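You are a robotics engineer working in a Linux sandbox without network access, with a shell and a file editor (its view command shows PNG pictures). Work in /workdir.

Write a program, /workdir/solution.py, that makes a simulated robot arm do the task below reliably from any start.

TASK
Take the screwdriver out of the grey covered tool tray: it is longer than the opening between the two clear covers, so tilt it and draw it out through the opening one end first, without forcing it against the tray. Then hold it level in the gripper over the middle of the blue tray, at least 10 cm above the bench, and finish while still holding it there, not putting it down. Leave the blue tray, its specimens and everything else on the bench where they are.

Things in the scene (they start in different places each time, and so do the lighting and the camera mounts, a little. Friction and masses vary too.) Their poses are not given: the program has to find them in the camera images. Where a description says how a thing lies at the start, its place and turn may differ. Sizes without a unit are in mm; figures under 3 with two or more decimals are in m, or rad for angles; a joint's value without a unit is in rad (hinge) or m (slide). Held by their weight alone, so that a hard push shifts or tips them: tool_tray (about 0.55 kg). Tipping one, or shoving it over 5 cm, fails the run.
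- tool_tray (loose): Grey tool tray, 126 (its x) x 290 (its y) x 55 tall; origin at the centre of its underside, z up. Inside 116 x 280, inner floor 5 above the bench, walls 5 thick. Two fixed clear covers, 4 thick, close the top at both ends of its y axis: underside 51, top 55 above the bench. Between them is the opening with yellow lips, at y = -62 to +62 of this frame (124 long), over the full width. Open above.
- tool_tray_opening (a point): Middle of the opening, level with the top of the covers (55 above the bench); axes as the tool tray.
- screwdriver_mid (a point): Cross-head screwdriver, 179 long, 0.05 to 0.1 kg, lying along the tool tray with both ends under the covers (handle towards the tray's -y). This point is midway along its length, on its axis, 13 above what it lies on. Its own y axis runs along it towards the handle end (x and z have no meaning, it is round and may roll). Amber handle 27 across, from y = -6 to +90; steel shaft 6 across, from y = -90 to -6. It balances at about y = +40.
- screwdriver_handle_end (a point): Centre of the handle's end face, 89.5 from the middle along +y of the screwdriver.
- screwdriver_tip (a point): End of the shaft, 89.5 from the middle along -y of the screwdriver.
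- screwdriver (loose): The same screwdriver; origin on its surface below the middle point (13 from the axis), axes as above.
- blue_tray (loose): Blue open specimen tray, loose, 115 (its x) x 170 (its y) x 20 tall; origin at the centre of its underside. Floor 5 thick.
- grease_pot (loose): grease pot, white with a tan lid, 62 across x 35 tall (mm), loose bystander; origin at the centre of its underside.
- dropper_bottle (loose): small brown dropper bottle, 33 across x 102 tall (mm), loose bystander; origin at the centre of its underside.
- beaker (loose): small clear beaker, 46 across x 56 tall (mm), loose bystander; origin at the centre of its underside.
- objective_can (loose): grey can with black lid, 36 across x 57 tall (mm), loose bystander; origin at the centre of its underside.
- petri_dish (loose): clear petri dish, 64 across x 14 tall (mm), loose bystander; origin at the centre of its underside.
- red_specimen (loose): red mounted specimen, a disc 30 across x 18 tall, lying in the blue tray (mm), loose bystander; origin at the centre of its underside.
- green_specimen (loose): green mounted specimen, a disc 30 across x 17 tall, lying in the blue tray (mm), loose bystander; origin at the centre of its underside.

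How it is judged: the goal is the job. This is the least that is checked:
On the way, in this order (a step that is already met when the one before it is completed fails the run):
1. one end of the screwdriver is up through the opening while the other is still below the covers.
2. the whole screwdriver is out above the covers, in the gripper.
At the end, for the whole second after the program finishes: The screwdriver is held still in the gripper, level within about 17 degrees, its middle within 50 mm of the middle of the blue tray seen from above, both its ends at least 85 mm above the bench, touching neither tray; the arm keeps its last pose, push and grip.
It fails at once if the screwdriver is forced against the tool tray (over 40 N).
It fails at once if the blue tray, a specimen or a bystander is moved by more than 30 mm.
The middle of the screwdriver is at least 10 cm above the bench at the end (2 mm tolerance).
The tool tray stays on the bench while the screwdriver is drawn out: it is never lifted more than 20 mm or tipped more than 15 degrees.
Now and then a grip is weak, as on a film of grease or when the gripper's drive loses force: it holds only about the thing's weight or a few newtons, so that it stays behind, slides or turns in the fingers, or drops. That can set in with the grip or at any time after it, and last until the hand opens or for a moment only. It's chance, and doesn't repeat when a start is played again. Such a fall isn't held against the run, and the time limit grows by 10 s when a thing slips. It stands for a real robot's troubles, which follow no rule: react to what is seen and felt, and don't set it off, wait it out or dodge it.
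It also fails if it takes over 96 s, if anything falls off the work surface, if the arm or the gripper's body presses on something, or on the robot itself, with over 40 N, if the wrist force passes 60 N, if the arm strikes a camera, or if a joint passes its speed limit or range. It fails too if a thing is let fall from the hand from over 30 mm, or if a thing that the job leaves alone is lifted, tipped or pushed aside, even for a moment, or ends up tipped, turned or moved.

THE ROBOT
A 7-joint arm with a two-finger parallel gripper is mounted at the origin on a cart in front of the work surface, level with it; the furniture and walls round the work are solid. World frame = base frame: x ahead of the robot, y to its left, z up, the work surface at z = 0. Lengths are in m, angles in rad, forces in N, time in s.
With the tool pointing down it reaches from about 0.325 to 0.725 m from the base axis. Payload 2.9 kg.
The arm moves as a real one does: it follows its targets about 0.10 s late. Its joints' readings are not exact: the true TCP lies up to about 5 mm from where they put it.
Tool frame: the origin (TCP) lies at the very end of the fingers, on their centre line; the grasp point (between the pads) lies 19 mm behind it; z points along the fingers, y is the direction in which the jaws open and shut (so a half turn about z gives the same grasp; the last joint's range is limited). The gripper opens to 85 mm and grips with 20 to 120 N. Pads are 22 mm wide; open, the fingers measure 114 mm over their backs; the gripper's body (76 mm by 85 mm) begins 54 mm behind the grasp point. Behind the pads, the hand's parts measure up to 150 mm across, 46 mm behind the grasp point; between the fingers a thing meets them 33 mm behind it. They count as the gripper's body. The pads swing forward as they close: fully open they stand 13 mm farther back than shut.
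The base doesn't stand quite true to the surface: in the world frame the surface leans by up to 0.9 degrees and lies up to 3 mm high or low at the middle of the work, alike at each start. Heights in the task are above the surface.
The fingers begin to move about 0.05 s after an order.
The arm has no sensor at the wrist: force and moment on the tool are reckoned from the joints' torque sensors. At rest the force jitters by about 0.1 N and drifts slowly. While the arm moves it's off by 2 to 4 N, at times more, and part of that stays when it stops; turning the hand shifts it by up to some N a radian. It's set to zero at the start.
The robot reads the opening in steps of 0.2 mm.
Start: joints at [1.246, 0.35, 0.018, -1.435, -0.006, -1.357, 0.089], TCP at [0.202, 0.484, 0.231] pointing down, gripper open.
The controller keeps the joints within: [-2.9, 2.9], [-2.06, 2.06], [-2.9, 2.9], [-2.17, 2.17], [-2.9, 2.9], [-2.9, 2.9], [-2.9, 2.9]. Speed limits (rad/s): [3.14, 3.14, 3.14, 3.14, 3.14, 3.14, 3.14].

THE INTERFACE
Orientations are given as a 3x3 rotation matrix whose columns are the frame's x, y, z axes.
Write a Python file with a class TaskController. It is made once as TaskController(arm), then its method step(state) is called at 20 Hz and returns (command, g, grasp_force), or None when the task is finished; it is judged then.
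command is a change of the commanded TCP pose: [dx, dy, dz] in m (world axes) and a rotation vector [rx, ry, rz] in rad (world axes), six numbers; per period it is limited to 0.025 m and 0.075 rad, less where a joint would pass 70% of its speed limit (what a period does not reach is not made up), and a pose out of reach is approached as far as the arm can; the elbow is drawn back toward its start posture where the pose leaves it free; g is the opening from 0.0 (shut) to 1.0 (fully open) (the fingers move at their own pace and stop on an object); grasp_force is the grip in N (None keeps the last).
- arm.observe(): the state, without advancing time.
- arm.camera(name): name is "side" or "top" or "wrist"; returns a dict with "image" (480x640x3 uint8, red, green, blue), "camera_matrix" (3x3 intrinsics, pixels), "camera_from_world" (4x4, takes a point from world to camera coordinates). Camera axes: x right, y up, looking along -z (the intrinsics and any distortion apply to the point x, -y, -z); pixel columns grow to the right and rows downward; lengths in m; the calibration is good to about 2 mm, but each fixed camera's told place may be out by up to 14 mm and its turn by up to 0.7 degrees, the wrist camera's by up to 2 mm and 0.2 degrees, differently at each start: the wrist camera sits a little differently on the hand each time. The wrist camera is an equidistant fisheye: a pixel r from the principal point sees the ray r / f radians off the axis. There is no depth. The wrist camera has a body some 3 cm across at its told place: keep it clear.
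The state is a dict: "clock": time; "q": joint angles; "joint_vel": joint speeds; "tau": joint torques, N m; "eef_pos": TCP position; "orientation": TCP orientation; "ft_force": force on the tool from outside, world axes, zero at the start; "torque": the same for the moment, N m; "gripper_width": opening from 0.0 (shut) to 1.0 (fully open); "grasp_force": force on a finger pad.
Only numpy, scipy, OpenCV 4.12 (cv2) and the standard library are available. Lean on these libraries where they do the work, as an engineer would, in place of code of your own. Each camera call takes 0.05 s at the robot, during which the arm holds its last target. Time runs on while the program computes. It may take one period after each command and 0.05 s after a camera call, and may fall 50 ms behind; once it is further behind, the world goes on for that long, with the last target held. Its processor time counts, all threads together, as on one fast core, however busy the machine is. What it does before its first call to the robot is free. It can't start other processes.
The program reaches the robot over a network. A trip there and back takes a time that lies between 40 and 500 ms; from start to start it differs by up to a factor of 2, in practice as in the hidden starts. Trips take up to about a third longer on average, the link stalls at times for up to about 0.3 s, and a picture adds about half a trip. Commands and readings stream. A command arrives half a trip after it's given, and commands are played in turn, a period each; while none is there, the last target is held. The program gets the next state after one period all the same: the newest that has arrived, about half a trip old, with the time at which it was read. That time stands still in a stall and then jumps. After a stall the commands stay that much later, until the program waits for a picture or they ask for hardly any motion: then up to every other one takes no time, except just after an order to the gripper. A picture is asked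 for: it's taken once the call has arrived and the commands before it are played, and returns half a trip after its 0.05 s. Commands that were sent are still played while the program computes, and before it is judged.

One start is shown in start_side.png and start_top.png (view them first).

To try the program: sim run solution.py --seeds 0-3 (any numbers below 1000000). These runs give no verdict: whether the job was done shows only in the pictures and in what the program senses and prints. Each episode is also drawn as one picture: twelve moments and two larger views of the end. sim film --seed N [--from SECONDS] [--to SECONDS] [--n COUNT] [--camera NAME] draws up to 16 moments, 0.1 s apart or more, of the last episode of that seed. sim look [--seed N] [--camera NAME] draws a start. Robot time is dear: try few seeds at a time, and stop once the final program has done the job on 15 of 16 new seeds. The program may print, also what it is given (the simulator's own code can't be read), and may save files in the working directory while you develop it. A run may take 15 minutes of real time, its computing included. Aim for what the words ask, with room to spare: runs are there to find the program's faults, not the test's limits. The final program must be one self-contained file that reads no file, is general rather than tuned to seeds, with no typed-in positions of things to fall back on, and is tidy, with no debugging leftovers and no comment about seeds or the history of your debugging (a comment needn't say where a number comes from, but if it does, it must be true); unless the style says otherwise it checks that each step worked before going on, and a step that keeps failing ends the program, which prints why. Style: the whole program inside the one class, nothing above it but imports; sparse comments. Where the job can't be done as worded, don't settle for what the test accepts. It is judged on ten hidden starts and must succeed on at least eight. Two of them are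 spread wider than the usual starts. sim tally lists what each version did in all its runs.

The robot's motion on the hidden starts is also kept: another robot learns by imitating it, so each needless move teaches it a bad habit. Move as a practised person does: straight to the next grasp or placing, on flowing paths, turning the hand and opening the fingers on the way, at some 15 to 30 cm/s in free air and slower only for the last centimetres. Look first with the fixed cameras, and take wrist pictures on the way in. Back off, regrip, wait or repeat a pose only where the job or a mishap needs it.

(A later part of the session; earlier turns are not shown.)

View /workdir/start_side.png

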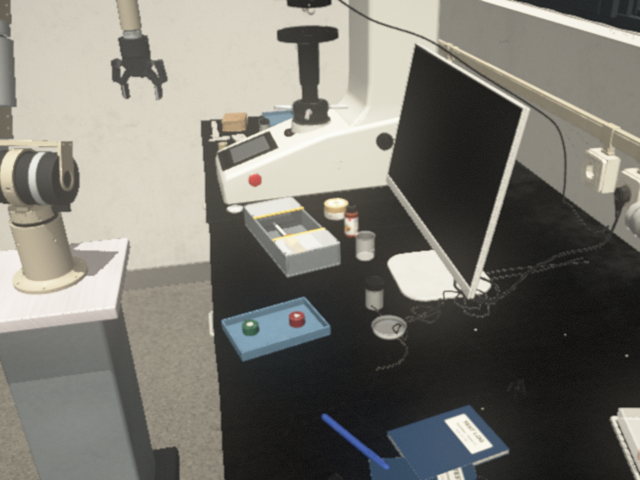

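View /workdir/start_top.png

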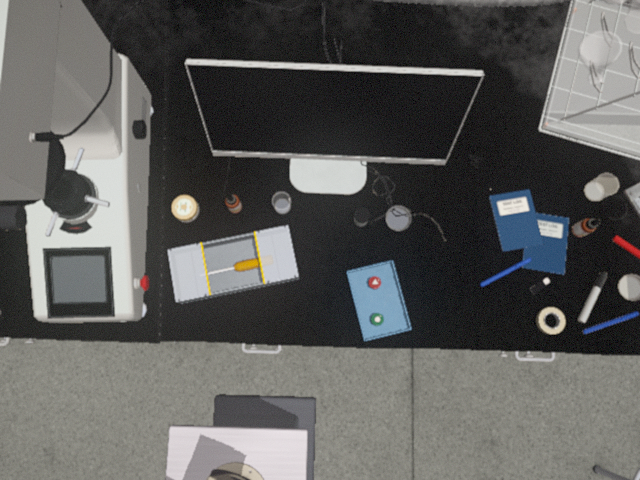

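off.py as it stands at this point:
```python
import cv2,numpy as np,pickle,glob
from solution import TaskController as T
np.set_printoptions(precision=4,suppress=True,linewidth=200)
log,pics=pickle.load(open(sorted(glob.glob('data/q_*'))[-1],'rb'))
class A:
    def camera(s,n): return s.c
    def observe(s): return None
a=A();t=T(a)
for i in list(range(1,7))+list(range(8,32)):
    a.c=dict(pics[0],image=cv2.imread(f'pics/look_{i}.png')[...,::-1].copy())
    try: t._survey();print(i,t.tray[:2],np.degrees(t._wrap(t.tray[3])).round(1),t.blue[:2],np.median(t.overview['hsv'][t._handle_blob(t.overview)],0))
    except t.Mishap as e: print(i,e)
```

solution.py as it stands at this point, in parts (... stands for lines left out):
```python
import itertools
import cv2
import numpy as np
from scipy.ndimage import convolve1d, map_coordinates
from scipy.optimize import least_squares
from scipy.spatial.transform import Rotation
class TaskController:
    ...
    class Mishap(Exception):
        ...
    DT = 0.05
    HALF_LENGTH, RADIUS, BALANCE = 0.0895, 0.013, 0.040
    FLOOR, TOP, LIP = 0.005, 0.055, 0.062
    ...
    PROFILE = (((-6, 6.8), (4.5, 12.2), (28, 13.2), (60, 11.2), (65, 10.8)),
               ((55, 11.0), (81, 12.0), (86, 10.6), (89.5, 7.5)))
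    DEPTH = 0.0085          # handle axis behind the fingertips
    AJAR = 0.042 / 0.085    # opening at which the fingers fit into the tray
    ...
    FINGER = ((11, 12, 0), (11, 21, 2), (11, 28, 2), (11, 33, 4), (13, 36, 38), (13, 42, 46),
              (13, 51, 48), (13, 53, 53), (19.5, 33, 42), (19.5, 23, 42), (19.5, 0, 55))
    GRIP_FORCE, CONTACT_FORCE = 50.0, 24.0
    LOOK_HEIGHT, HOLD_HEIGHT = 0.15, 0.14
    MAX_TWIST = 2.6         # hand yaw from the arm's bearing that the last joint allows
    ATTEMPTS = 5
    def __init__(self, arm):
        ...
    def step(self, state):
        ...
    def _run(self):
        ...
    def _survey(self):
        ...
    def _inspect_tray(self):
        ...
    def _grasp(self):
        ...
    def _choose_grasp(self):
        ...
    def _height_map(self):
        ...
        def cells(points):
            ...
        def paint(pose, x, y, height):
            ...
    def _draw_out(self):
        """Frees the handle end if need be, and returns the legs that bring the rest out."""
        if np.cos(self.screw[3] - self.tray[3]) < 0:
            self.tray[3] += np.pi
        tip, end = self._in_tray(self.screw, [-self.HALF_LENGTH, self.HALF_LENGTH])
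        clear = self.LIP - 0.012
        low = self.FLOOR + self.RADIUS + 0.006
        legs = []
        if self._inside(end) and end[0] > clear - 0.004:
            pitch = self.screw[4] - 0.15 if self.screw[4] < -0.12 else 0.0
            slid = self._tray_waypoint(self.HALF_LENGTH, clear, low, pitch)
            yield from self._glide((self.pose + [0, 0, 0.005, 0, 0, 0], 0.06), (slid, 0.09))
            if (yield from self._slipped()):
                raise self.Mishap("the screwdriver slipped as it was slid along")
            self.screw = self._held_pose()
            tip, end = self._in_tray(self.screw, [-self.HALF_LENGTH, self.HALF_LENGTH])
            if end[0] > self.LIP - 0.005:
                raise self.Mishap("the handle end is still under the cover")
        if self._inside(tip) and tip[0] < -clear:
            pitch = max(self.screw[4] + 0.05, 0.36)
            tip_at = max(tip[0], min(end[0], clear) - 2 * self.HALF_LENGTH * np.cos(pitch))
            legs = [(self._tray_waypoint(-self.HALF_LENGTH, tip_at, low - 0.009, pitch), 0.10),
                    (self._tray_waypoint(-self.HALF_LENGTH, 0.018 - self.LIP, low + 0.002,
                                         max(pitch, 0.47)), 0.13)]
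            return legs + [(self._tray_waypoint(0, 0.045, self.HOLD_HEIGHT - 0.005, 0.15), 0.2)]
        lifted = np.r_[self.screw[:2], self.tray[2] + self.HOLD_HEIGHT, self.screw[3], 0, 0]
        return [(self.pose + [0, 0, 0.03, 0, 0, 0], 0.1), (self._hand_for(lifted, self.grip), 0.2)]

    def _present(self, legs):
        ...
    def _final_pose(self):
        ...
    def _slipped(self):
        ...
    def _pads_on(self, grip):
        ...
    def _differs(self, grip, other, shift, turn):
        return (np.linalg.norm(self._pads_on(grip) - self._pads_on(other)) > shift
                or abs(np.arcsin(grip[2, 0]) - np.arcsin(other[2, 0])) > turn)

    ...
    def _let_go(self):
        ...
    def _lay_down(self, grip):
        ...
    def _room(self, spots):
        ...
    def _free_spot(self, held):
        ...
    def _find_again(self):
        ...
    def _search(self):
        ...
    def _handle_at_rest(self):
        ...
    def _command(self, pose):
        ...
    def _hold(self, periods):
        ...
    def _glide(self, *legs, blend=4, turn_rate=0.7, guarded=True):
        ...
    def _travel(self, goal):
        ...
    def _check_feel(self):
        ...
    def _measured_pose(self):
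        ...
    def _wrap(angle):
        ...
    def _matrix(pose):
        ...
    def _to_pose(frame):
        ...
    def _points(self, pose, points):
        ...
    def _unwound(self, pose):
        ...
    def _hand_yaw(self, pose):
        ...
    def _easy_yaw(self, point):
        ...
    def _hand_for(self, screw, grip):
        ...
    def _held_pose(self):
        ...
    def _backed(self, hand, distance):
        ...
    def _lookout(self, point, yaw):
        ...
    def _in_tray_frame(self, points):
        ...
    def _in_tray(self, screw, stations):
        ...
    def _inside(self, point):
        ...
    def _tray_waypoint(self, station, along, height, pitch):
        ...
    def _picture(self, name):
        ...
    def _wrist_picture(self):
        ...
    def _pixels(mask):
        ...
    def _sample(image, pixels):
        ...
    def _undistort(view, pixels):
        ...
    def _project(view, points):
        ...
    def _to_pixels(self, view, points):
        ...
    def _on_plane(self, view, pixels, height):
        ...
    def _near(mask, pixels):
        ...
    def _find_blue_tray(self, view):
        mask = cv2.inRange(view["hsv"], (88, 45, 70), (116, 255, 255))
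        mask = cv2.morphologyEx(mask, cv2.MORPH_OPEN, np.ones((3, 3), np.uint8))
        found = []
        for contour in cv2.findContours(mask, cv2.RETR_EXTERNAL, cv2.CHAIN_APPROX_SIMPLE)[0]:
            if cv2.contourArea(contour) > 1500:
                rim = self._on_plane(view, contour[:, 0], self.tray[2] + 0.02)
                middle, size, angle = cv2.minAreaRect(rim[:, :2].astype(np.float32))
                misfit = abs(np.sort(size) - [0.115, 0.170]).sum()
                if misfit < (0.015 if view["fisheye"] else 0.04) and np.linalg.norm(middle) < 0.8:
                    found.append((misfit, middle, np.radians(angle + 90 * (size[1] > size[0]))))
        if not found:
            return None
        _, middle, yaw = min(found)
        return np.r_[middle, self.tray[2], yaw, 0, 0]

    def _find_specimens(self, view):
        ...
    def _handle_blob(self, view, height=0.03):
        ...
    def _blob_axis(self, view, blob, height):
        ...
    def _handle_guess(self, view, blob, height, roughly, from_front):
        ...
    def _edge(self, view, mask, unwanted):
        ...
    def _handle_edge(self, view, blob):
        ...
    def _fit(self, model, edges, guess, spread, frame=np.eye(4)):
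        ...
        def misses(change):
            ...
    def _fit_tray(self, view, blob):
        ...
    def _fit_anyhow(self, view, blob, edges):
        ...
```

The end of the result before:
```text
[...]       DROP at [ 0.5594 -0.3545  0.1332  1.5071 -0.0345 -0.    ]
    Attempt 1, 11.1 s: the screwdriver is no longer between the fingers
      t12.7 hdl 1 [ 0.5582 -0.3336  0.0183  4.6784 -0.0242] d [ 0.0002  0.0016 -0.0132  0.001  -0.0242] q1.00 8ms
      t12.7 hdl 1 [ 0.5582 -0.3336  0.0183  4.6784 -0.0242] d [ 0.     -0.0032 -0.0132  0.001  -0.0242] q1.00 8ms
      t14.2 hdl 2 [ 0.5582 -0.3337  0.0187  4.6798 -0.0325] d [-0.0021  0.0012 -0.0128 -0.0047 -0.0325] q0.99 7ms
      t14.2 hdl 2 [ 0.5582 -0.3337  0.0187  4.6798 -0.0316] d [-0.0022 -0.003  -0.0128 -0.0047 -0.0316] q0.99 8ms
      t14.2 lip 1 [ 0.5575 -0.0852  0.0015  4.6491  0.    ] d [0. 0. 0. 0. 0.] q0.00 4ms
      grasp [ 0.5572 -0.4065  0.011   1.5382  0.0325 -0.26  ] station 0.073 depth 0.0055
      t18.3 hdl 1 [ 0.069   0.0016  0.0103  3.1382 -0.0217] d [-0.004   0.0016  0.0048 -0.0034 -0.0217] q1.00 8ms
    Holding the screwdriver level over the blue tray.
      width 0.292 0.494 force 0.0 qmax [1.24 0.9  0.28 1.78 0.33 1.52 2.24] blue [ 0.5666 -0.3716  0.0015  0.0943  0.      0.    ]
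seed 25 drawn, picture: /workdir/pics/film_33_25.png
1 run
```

```bash
cd /workdir; python3 -c "
exec(open('show.py').read())
o=[]
for f,idx in ((F[-1],(2,-3,-2,-1)),(F[-3],(1,-1)),(F[-2],(-2,-1)),(F[-4],(-1,))):
  log,pics,notes=pickle.load(open(f,'rb'))
  for i in idx: o.append(pics[i]['image'][...,::-1])
cv2.imwrite('m.png',np.vstack([np.hstack(o[i:i+3]) for i in (0,3,6)]))
"
```

View /workdir/m.png

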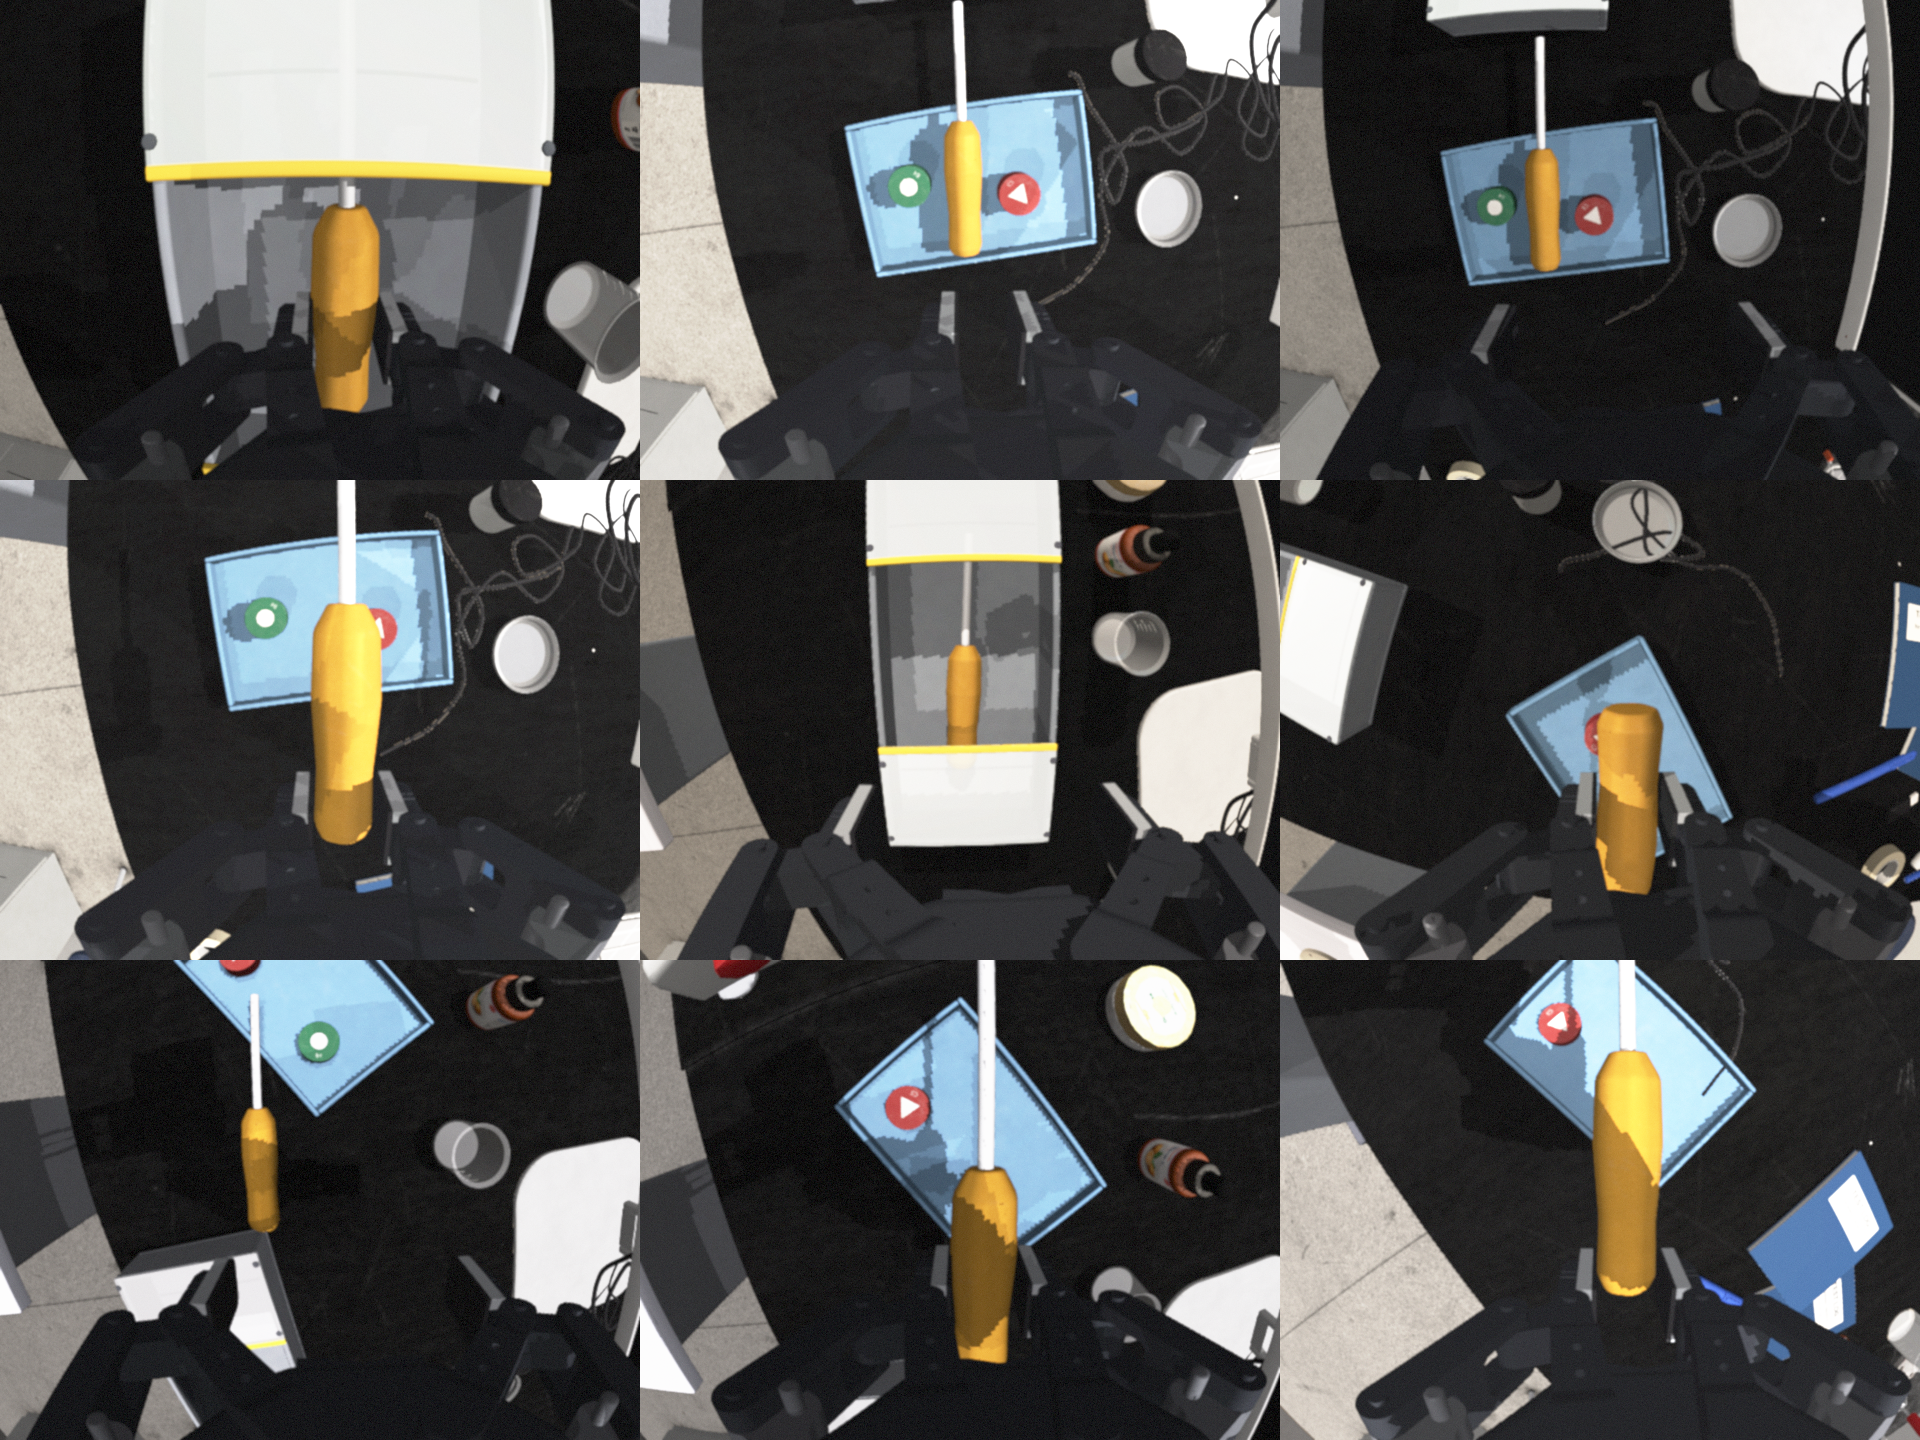

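```bash
cd /workdir; python3 - <<'E'
s=open('solution.py').read()
def rep(a,b):
    global s
    assert s.count(a)==1,a
    s=s.replace(a,b)
rep("""        return (np.linalg.norm(self._pads_on(grip) - self._pads_on(other)) > shift
                or abs(np.arcsin(grip[2, 0]) - np.arcsin(other[2, 0])) > turn)
""","""        along, _, sunk = self._pads_on(grip) - self._pads_on(other)
        return abs(along) > shift or sunk > 0.005 or abs(np.arcsin(grip[2, 0]) - np.arcsin(other[2, 0])) > turn
""")
rep("""            self.screw = self._held_pose()
""","""            if self.state["grasp_force"] < 0.4 * self.GRIP_FORCE:
                raise self.Mishap("the grip is too weak to lift with")
            self.screw = self._held_pose()
""")
rep("""        mask = cv2.morphologyEx(mask, cv2.MORPH_OPEN, np.ones((3, 3), np.uint8))
""","""        mask = cv2.morphologyEx(mask, cv2.MORPH_CLOSE, np.ones((3, 3), np.uint8))
        mask = cv2.morphologyEx(mask, cv2.MORPH_OPEN, np.ones((9, 9), np.uint8))
""")
open('solution.py','w').write(s)
E
cat > st.py <<'E'
exec(open('show.py').read())
S=[];seen=set()
for f in F:
    log,pics,notes=pickle.load(open(f,'rb'));t=T(a);a.c=pics[0];t._survey()
    st=log[-1][0];r=np.linalg.norm(st['eef_pos'][:2])
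    if r>.69: print('reach',r.round(3),st['q'],(st['eef_pos']-log[-1][1][:3])*1e3)
    for c in pics:
        v=view(c);h=c['state']['eef_pos'][2]+.0085 if c['name']=='wrist' and .25<c['state']['gripper_width']<.33 else .03
        b=t._handle_blob(v,h)
        if b is not None: S.append(np.r_[np.median(v['hsv'][b],0),c['name']=='wrist'])
        sc=v['focal']*abs(v['axes'][2,2])/(v['origin'][2]-h);core=~t._near(~v['warm'],.0065*sc)
        if b is not None: core&=~b
        n,lab,stt,cen=cv2.connectedComponentsWithStats(core.astype(np.uint8))
        for i in range(1,n):
            ar=stt[i,4]/sc**2;P=t._on_plane(v,cen[i:i+1],h)[0,:2]
            if ar>5e-5 and np.linalg.norm(P)<.85: print(' other',c['name'],np.median(v['hsv'][lab==i],0),round(ar*1e6),P)
S=np.array(S)
for w in (0,1): print(S[S[:,3]==w].min(0),S[S[:,3]==w].max(0))
E
python3 st.py; python3 - <<'E'
import cv2,numpy as np,pickle,glob
from solution import TaskController as T
log,pics=pickle.load(open(sorted(glob.glob('data/q_*'))[-1],'rb'))
class A:
    def camera(s,n): return s.c
    def observe(s): return None
a=A();t=T(a);o=cv2.minAreaRect;R=[]
def m(p):
    r=o(p);R.append(sorted(r[1]));return r
cv2.minAreaRect=m
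for i in list(range(1,7))+list(range(8,32)):
    a.c=dict(pics[0],image=cv2.imread(f'pics/look_{i}.png')[...,::-1].copy());R.clear();t._survey();print((np.array(R)*1e3).round().astype(int).tolist())
E
```

```text
reach 0.721 [-0.7313  0.9029  0.0799 -0.7758 -0.0631 -1.4653 -2.0646] [0. 0. 0.]
reach 0.692 [-0.6925  0.818   0.0398 -0.9367 -0.0288 -1.387  -1.9819] [0. 0. 0.]
reach 0.697 [-0.5893  0.8371  0.0161 -0.9005 -0.0117 -1.4039 -2.0848] [0. 0. 0.]
reach 0.723 [-0.6933  0.8975  0.1323 -0.7784 -0.1039 -1.4699 -1.9534] [0. 0. 0.]
 other wrist [ 25. 168. 254.] 89 [ 0.5234 -0.0176]
reach 0.721 [-0.7449  0.8917  0.1082 -0.7825 -0.0827 -1.4685 -1.7347] [0. 0. 0.]
 other wrist [ 16. 103. 140.] 165 [-0.2331  0.2189]
 other wrist [ 25. 168. 254.] 89 [ 0.5234 -0.0176]
reach 0.718 [-0.6588  0.8801  0.1474 -0.8085 -0.1135 -1.4589 -2.0957] [0. 0. 0.]
[ 20. 157. 161.   0.] [ 24. 255. 213.   0.]
[ 17. 136. 107.   1.] [ 27. 188. 255.   1.]
[[129, 132], [145, 170], [119, 174]]
[[130, 132], [120, 175], [144, 171]]
[[128, 130], [117, 172], [140, 171]]
[[127, 131], [119, 173], [142, 171]]
[[128, 133], [119, 174], [141, 177]]
[[127, 129], [141, 168], [117, 170]]
[[126, 131], [116, 170], [139, 165]]
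[[130, 133], [119, 174], [144, 172]]
[[127, 129], [143, 168], [118, 170]]
[[126, 132], [145, 173], [121, 177]]
[[127, 134], [120, 175], [143, 172]]
[[123, 132], [144, 175], [122, 176]]
[[126, 130], [118, 171], [141, 166]]
[[130, 133], [121, 175], [143, 173]]
[[126, 132], [144, 166], [117, 170]]
[[125, 129], [118, 171], [139, 174]]
[[127, 130], [120, 172], [142, 168]]
[[126, 130], [117, 170], [138, 172]]
[[126, 129], [143, 168], [118, 171]]
[[128, 131], [117, 170], [144, 163]]
[[129, 131], [121, 175], [145, 172]]
[[125, 130], [118, 172], [144, 166]]
[[127, 130], [119, 172], [144, 170]]
[[127, 130], [119, 171], [141, 163]]
[[130, 132], [119, 173], [139, 175]]
[[128, 132], [118, 171], [143, 167]]
[[127, 130], [117, 170], [143, 167]]
[[124, 128], [119, 171], [140, 167]]
[[125, 130], [119, 174], [141, 168]]
[[125, 131], [118, 172], [146, 168]]
```

```bash
cd /workdir; cat > hook.txt <<H
    MAX_TWIST=2.0
H
python3 mkdev.py hook.txt; sim run dev.py --seeds 14,20 | cut -c1-170; python3 clr.py 2
cat > hook.txt <<H
    k=0
    def hook(s,r):
        if r is None: return r
        if s.seen is not None or s.k: s.k+=1
        if 48<=s.k<51: return r[0],0.32,r[2]
        return r
H
python3 mkdev.py hook.txt; sim run dev.py --seeds 12,6 | cut -c1-170
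```

```text
seed 14: ran (13.97 s, 0.05 s of it while the program computed)
  peaks (forces smoothed over 0.04 s; joint_speed as a share of its limit): {'wrist_N': 9.34, 'joint_speed': 0.32}
  printed:
      t4.8 lip 1 [ 0.556  -0.3049 -0.0003  4.922  -0.    ] d [-0.0001  0.0002 -0.0003 -0.0024 -0.    ] q1.00 7ms
      t4.8 hdl 1 [ 0.5564 -0.3017  0.0177  4.943  -0.0001] d [-0.0002  0.0003 -0.      0.0023 -0.0001] q1.00 4ms
      grasp [ 0.5655 -0.3407  0.0092 -1.3402 -0.0001  0.    ] station -0.040 depth 0.0085
      t8.4 hdl 1 [-0.0396 -0.0032  0.0131 -0.0083 -0.0171] d [ 0.0004 -0.0032  0.0046 -0.0083 -0.0171] q0.94 11ms
      t12.4 hdl 1 [-0.0396 -0.0032  0.0128 -0.0074 -0.0097] d [ 0.0004 -0.0032  0.0043 -0.0074 -0.0097] q0.92 8ms
    Holding the screwdriver level over the blue tray.
      width 0.292 0.294 force 51.3 qmax [1.25 0.88 0.48 1.82 0.25 1.36 1.19] blue [ 0.48   -0.0211 -0.0003  2.1898  0.      0.    ]
seed 20: ran (13.35 s, 0.05 s of it while the program computed)
  peaks (forces smoothed over 0.04 s; joint_speed as a share of its limit): {'wrist_N': 4.91, 'joint_speed': 0.31}
  printed:
      t4.7 lip 1 [ 0.4518 -0.3572 -0.0004  4.7363 -0.    ] d [-0.      0.0004 -0.0004  0.0058 -0.    ] q1.00 11ms
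      t4.7 hdl 1 [ 0.4513 -0.3556  0.0176  4.7117 -0.    ] d [ 0.     -0.0003  0.      0.0016 -0.    ] q1.00 6ms
      grasp [ 0.4513 -0.3926  0.0091 -1.5715 -0.      0.    ] station -0.037 depth 0.0085
      t7.9 hdl 1 [-0.0372 -0.002   0.0089  0.0061  0.0533] d [-0.0002 -0.002   0.0004  0.0061  0.0533] q0.90 7ms
      t11.9 hdl 1 [-0.0372 -0.002   0.0082  0.0049  0.0595] d [-0.0002 -0.002  -0.0003  0.0049  0.0595] q0.89 11ms
    Holding the screwdriver level over the blue tray.
      width 0.292 0.292 force 51.1 qmax [1.25 0.77 0.59 1.9  0.28 1.36 1.38] blue [ 0.5847 -0.0769 -0.0004  1.9087  0.      0.    ]
seed 14 drawn, picture: /workdir/pics/film_35_14.png
seed 20 drawn, picture: /workdir/pics/film_35_20.png
2 run
fingertip over floor 3.6 lat 1.0 clear body/end/wall/tipfloor [9.2 7.9 9.5 9.2] end z in opening 83 final [ 0.569  -0.1185  0.1418] pitch 0.026
fingertip over floor 3.9 lat 1.4 clear body/end/wall/tipfloor [9.2 7.7 9.6 8.5] end z in opening 81 final [ 0.5024 -0.1073  0.139 ] pitch 0.044
seed 12: ran (32.91 s, 0.37 s of it while the program computed)
  peaks (forces smoothed over 0.04 s; joint_speed as a share of its limit): {'wrist_N': 43.2, 'joint_speed': 0.3}
  printed:
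      t4.8 lip 1 [ 0.5403 -0.3548 -0.0004  4.542   0.    ] d [ 0.0001 -0.0005 -0.0004  0.0175  0.    ] q1.00 10ms
      t4.8 hdl 1 [ 0.543  -0.3646  0.0176  4.4932 -0.0001] d [ 0.0001  0.0005 -0.     -0.0017 -0.0001] q0.99 3ms
      grasp [ 0.5376 -0.389   0.0091  1.3516  0.0001  0.    ] station 0.025 depth 0.0085
      t8.0 hdl 1 [ 0.0253  0.0013  0.0122  3.156  -0.1112] d [ 0.0003  0.0013  0.0037  0.0144 -0.1112] q0.91 7ms
    Attempt 1, 11.0 s: the screwdriver is no longer between the fingers
      t15.1 hdl 1 [ 0.5192 -0.4182  0.0211  1.3806 -0.0463] d [ 0.0006  0.0003 -0.0085 -0.0007 -0.0463] q0.79 8ms
      t15.1 hdl 1 [ 0.5296 -0.3636  0.019   4.5238  0.0145] d [ 0.0006 -0.     -0.0106  0.0009  0.0145] q0.96 3ms
      t15.1 hdl 1 [ 0.5296 -0.3637  0.0199  4.5254 -0.0133] d [-0.0045 -0.0263 -0.0097  0.0025 -0.0133] q0.96 11ms
      t16.5 hdl 2 [ 0.5192 -0.4171  0.0256  1.4015  0.1452] d [-0.0004  0.0017 -0.004  -0.0283  0.1452] q0.77 15ms
      t16.5 hdl 2 [ 0.5284 -0.3645  0.0371  4.5356 -0.2834] d [ 0.001  -0.0005  0.0075 -0.0359 -0.2834] q0.95 11ms
      t16.5 hdl 2 [ 0.5284 -0.3645  0.0372  4.5355 -0.2836] d [-0.0028 -0.0274  0.0075 -0.0359 -0.2836] q0.95 15ms
      t16.5 lip 1 [ 0.5406 -0.355  -0.0004  4.5429  0.    ] d [ 0.0003 -0.0002  0.      0.001   0.    ] q0.99 7ms
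      grasp [ 0.5246 -0.3858  0.022   1.394   0.2834  0.    ] station 0.025 depth 0.0085
      t19.9 hdl 1 [0.0211 0.0004 0.0045 3.1294 0.2381] d [-0.0039  0.0004 -0.004  -0.0122  0.2381] q0.92 18ms
    Attempt 2, 19.9 s: the screwdriver slipped as it was slid along
    Laying down ended early: the hand met something
      t23.7 hdl 1 [ 0.5479 -0.3356  0.0294  4.5495 -0.27  ] d [ 0.0001  0.0006 -0.0002  0.0158 -0.27  ] q0.95 7ms
      t23.7 hdl 1 [ 0.5479 -0.3356  0.0294  4.5497 -0.2706] d [-0.0018 -0.0098 -0.0002  0.0159 -0.2706] q0.95 11ms
      t25.1 hdl 2 [ 0.5474 -0.3332  0.043   4.5506 -0.3502] d [ 0.002  -0.0004  0.0134 -0.0563 -0.3502] q0.95 12ms
      t25.1 hdl 2 [ 0.5474 -0.3332  0.043   4.5506 -0.3499] d [ 0.0013 -0.0068  0.0134 -0.0563 -0.3499] q0.95 11ms
      t25.1 lip 1 [ 0.5407 -0.3551 -0.0004  4.5436  0.    ] d [ 0.0002 -0.0001  0.      0.0007  0.    ] q0.99 7ms
      grasp [ 0.5418 -0.3674  0.0213  1.409   0.3502 -0.    ] station 0.040 depth 0.0085
      t28.3 hdl 1 [0.0391 0.0008 0.0078 3.138  0.0631] d [-0.0009  0.0008 -0.0007 -0.0036  0.0631] q0.94 10ms
      t31.5 hdl 1 [0.0396 0.0009 0.0096 3.1381 0.0571] d [-0.0004  0.0009  0.0011 -0.0035  0.0571] q0.95 11ms
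    Holding the screwdriver level over the blue tray.
      width 0.25 0.494 force 0.0 qmax [1.24 0.97 0.44 1.89 0.33 1.52 2.08] blue [ 0.5821 -0.0219 -0.0004  2.6431  0.      0.    ]
seed 6: ran (21.45 s, 0.22 s of it while the program computed)
  peaks (forces smoothed over 0.04 s; joint_speed as a share of its limit): {'wrist_N': 10.22, 'joint_speed': 0.3}
  printed:
      t3.8 lip 1 [0.4396 0.0534 0.0039 4.6525 0.    ] d [-0.0001  0.0001  0.0039  0.0036  0.    ] q1.00 11ms
      t3.8 hdl 1 [ 0.4344  0.0452  0.0219  4.5947 -0.    ] d [ 0.0001  0.0002 -0.     -0.0015 -0.    ] q1.00 7ms
      grasp [ 0.4311  0.0174  0.0134  1.4531  0.     -0.    ] station 0.028 depth 0.0085
      t7.2 hdl 1 [ 0.0263 -0.0003  0.0104  3.1505 -0.0964] d [-0.0017 -0.0003  0.0019  0.0089 -0.0964] q0.92 7ms
    Attempt 1, 10.3 s: the screwdriver is no longer between the fingers
      t13.1 hdl 1 [ 0.4855 -0.168   0.0302  4.7805 -0.1408] d [-0.0015  0.0238 -0.0037 -0.0257 -0.1408] q1.00 15ms
      t13.1 hdl 1 [ 0.4855 -0.1679  0.0302  4.7805 -0.1407] d [ 0.0006  0.0016 -0.0037 -0.0257 -0.1407] q1.00 11ms
      t15.1 hdl 2 [ 0.4863 -0.1695  0.0393  4.7705 -0.2904] d [-0.0015 -0.0009  0.0054  0.0716 -0.2904] q0.97 7ms
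      t15.1 hdl 2 [ 0.4863 -0.1695  0.0393  4.7705 -0.2908] d [-0.0015 -0.0067  0.0054  0.0716 -0.2908] q0.97 11ms
      t15.1 lip 1 [0.4396 0.0534 0.0039 4.6525 0.    ] d [0. 0. 0. 0. 0.] q0.00 0ms
      grasp [ 0.4884 -0.2053  0.0197  1.6289  0.2904  0.    ] station 0.040 depth 0.0085
      t19.7 hdl 1 [ 0.0341 -0.0008  0.002  -3.1487  0.1354] d [-0.0059 -0.0008 -0.0065 -0.0071  0.1354] q0.94 7ms
    Holding the screwdriver level over the blue tray.
      width 0.279 0.494 force 0.0 qmax [1.24 0.71 0.32 1.95 0.31 1.36 2.2 ] blue [ 0.5258 -0.3468  0.0039  1.7164  0.      0.    ]
seed 6 drawn, picture: /workdir/pics/film_37_6.png
seed 12 drawn, picture: /workdir/pics/film_37_12.png
2 run
```

```bash
cd /workdir; python3 -c "
exec(open('show.py').read())
o=[]
for f in F[-2:]:
  log,pics,notes=pickle.load(open(f,'rb'));print(len(pics),log[-1][0]['clock'],[(i,round(p['state']['clock'],1)) for i,p in enumerate(pics)])
  long=log[-1][0]['clock']>28
  for i,p in enumerate(pics):
    if any(abs(p['state']['clock']-x)<.25 for x in ((16.5,19.9,25.1) if long else (13.1,15.1,19.7))): o.append(p['image'][...,::-1])
  for st,p,g,h in log[::2]:
    if (18<st['clock']<22) if long else (16<st['clock']<17.8): print(round(st['clock'],2),p[[0,1,2,4]],st['eef_pos'],st['ft_force'].round(1),round(g,2),round(st['gripper_width'],3),round(st['grasp_force'],1))
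cv2.imwrite('m.png',np.vstack([np.hstack(o[i:i+3]) for i in (0,3)]))
"
```

View /workdir/m.png

```text
8 19.7083 [(0, 0.5), (1, 3.8), (2, 7.2), (3, 11.3), (4, 12.2), (5, 13.1), (6, 15.1), (7, 19.7)]
16.06 [ 0.4889 -0.2143  0.0497  0.2904] [ 0.4527 -0.2271  0.1315] [-4.   1.6  0.4] 0.49 0.494 0.0
16.15 [ 0.4887 -0.2111  0.039   0.2904] [ 0.4638 -0.2272  0.1187] [-3.4 -0.   2.5] 0.49 0.494 0.0
16.26 [ 0.4886 -0.2089  0.0315  0.2904] [ 0.4752 -0.2265  0.1034] [-0.5 -0.3  1.1] 0.49 0.494 0.0
16.36 [ 0.4885 -0.2072  0.0258  0.2904] [ 0.4828 -0.2262  0.0891] [-2.1  0.8  1.5] 0.49 0.494 0.0
16.44 [ 0.4884 -0.206   0.0218  0.2904] [ 0.4841 -0.2265  0.0785] [-1.2  0.5  3.5] 0.49 0.494 0.0
16.56 [ 0.4884 -0.2054  0.02    0.2904] [ 0.4886 -0.2244  0.0642] [-2.3  0.9  0.6] 0.49 0.494 0.0
16.66 [ 0.4884 -0.2053  0.0197  0.2904] [ 0.4907 -0.2151  0.0506] [-1.3  0.5  0.6] 0.49 0.494 0.0
16.76 [ 0.4884 -0.2053  0.0197  0.2904] [ 0.4916 -0.2076  0.0397] [-1.5  0.1  0.3] 0.0 0.494 0.0
16.85 [ 0.4884 -0.2053  0.0197  0.2904] [ 0.4902 -0.2074  0.0323] [-3.1 -1.2  1.5] 0.0 0.494 0.0
16.96 [ 0.4884 -0.2053  0.0203  0.2904] [ 0.4896 -0.2057  0.0259] [-2.5  0.9  1.1] 0.0 0.494 0.0
17.05 [ 0.4884 -0.2053  0.0233  0.2904] [ 0.4895 -0.2045  0.0222] [-1.1  0.1  0.5] 0.0 0.494 0.0
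17.05 [ 0.4884 -0.2053  0.0303  0.2904] [ 0.4895 -0.2045  0.0222] [-1.1  0.1  0.5] 0.0 0.494 0.0
17.25 [ 0.4884 -0.2054  0.0403  0.2868] [ 0.4897 -0.203   0.0198] [-1.8  1.   0.8] 0.0 0.494 0.0
17.35 [ 0.4884 -0.2057  0.0533  0.2658] [ 0.4894 -0.2033  0.0196] [-1.1  1.3  0.4] 0.0 0.353 0.5
17.46 [ 0.4884 -0.2063  0.0702  0.2191] [ 0.4892 -0.204   0.0196] [-1.3  1.7  3.5] 0.0 0.292 51.6
17.56 [ 0.4885 -0.2073  0.0897  0.155 ] [ 0.4891 -0.2041  0.0196] [-1.9  2.1  3.2] 0.0 0.292 51.6
17.65 [ 0.4887 -0.2088  0.1091  0.0892] [ 0.489  -0.2045  0.0195] [-2.2  2.1  2.7] 0.0 0.292 51.6
17.76 [ 0.4899 -0.2147  0.1247  0.0364] [ 0.4886 -0.2048  0.0196] [-0.9  1.2  0.7] 0.0 0.292 51.5
14 30.975 [(0, 0.3), (1, 4.8), (2, 8.0), (3, 11.7), (4, 12.2), (5, 14.4), (6, 15.1), (7, 16.5), (8, 19.9), (9, 23.0), (10, 23.7), (11, 25.1), (12, 28.2), (13, 31.5)]
18.11 [ 0.5246 -0.3858  0.022   0.2834] [ 0.5291 -0.3835  0.036 ] [-3.   1.1  0.2] 0.49 0.494 0.0
18.21 [ 0.5246 -0.3858  0.022   0.2834] [ 0.5273 -0.3844  0.0297] [-4.3  1.2  0.1] 0.0 0.494 0.0
18.31 [ 0.5246 -0.3858  0.0221  0.2834] [ 0.5267 -0.384   0.0251] [-3.   2.   1.2] 0.0 0.494 0.0
18.41 [ 0.5247 -0.3856  0.0229  0.2841] [ 0.5267 -0.3834  0.0227] [-1.5  0.1  1.3] 0.0 0.494 0.0
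18.51 [ 0.5253 -0.384   0.0253  0.2897] [ 0.5266 -0.3834  0.022 ] [-2.8  0.3  0.5] 0.0 0.494 0.0
18.61 [ 0.5272 -0.3796  0.0286  0.3052] [ 0.5265 -0.3834  0.0219] [-3.8 -0.2  1.2] 0.0 0.338 0.0
18.71 [ 0.5301 -0.3727  0.0319  0.3294] [ 0.5264 -0.3837  0.022 ] [-0.6 -0.2  3.2] 0.0 0.294 49.4
18.8 [ 0.5334 -0.3649  0.0348  0.3567] [ 0.526  -0.3842  0.022 ] [-1.1  0.2  2.5] 0.0 0.294 49.4
18.9 [ 0.5367 -0.3571  0.0377  0.3841] [ 0.5253 -0.3848  0.022 ] [-1.1 -1.   2.2] 0.0 0.294 49.4
19.0 [ 0.5397 -0.35    0.0404  0.409 ] [ 0.5233 -0.3817  0.0227] [-1.2 -0.6  0.2] 0.0 0.294 49.3
19.11 [ 0.5417 -0.3453  0.0422  0.4258] [ 0.5261 -0.3752  0.0266] [-2.1  1.2 -0.1] 0.0 0.294 49.2
19.21 [ 0.5425 -0.3434  0.0429  0.4324] [ 0.5308 -0.3678  0.0317] [-1.8  2.6  0.3] 0.0 0.294 49.2
19.31 [ 0.5426 -0.3431  0.043   0.4334] [ 0.5351 -0.3603  0.0367] [-2.1  0.8 -0.5] 0.0 0.294 49.2
19.91 [ 0.5426 -0.343   0.0426  0.4314] [ 0.5428 -0.3429  0.0426] [-0.9  0.4 -0.9] 0.0 0.294 49.2
20.01 [ 0.5427 -0.343   0.0426  0.4314] [ 0.543  -0.3427  0.0426] [-1.6  0.8 -1. ] 0.0 0.294 49.2
20.1 [ 0.5426 -0.3431  0.0423  0.4294] [ 0.5431 -0.3425  0.0426] [-1.4  0.9 -0.7] 0.0 0.294 49.2
20.21 [ 0.5426 -0.3432  0.0404  0.4177] [ 0.5432 -0.3424  0.0427] [-1.2  1.1 -0.5] 0.0 0.294 49.2
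20.3 [ 0.5426 -0.3435  0.0363  0.3915] [ 0.5432 -0.3424  0.0427] [-1.1  1.  -0.3] 0.0 0.294 49.2
20.41 [ 0.5425 -0.3439  0.0306  0.3556] [ 0.5432 -0.3425  0.0427] [-1.1  1.3 -0.2] 0.0 0.294 49.2
20.51 [ 0.5425 -0.3443  0.0247  0.3176] [ 0.5432 -0.3425  0.0427] [-0.8  1.4 -0.6] 0.0 0.294 49.2
20.6 [ 0.5424 -0.3447  0.0189  0.2814] [ 0.5444 -0.3433  0.0422] [-1.1  2.4 -0.5] 0.0 0.294 49.2
20.71 [ 0.5423 -0.345   0.0146  0.254 ] [ 0.5419 -0.3452  0.0347] [-2.3  2.2 -3.1] 0.0 0.294 49.2
20.81 [ 0.5423 -0.3451  0.0126  0.2409] [ 0.5399 -0.3478  0.0292] [-2.1 -1.2 -2. ] 0.0 0.294 49.2
20.91 [ 0.5423 -0.3452  0.0121  0.2381] [ 0.5403 -0.3473  0.0267] [-4.7 -1.2 16.1] 0.0 0.294 50.9
21.01 [ 0.5423 -0.3452  0.0121  0.2381] [ 0.5406 -0.3476  0.0261] [-10.7  -0.6  32.3] 0.49 0.294 52.5
21.11 [ 0.5423 -0.3452  0.0121  0.2381] [ 0.5426 -0.3493  0.0251] [-8.9 -2.7 40.7] 0.49 0.294 54.2
21.2 [ 0.5423 -0.3452  0.0121  0.2381] [ 0.5439 -0.3507  0.0244] [-9.6 -0.9 41. ] 0.49 0.294 54.8
21.3 [ 0.5423 -0.3454  0.0129  0.2381] [ 0.5446 -0.3513  0.0243] [-10.3   0.   42.8] 0.49 0.294 55.0
21.41 [ 0.5421 -0.3464  0.0174  0.2381] [ 0.5422 -0.346   0.0148] [-5.   0.1 -2.6] 0.49 0.451 0.0
21.5 [ 0.5417 -0.3488  0.0275  0.2381] [ 0.5463 -0.3428  0.0147] [-1.3  0.9 -0.9] 0.49 0.494 0.0
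21.61 [ 0.5411 -0.3521  0.0413  0.2381] [ 0.548  -0.3391  0.0144] [-2.4  0.5 -0.4] 0.49 0.494 0.0
21.71 [ 0.5404 -0.3555  0.0559  0.2376] [ 0.5466 -0.3406  0.0139] [-2.5 -0.7  1.1] 0.49 0.494 0.0
21.81 [ 0.54   -0.3579  0.0711  0.2286] [ 0.5448 -0.3418  0.014 ] [-3.   0.7  0.2] 0.49 0.494 0.0
21.91 [ 0.54   -0.3577  0.088   0.1978] [ 0.5417 -0.3405  0.0162] [-1.   1.8 -2.7] 0.49 0.494 0.0
```

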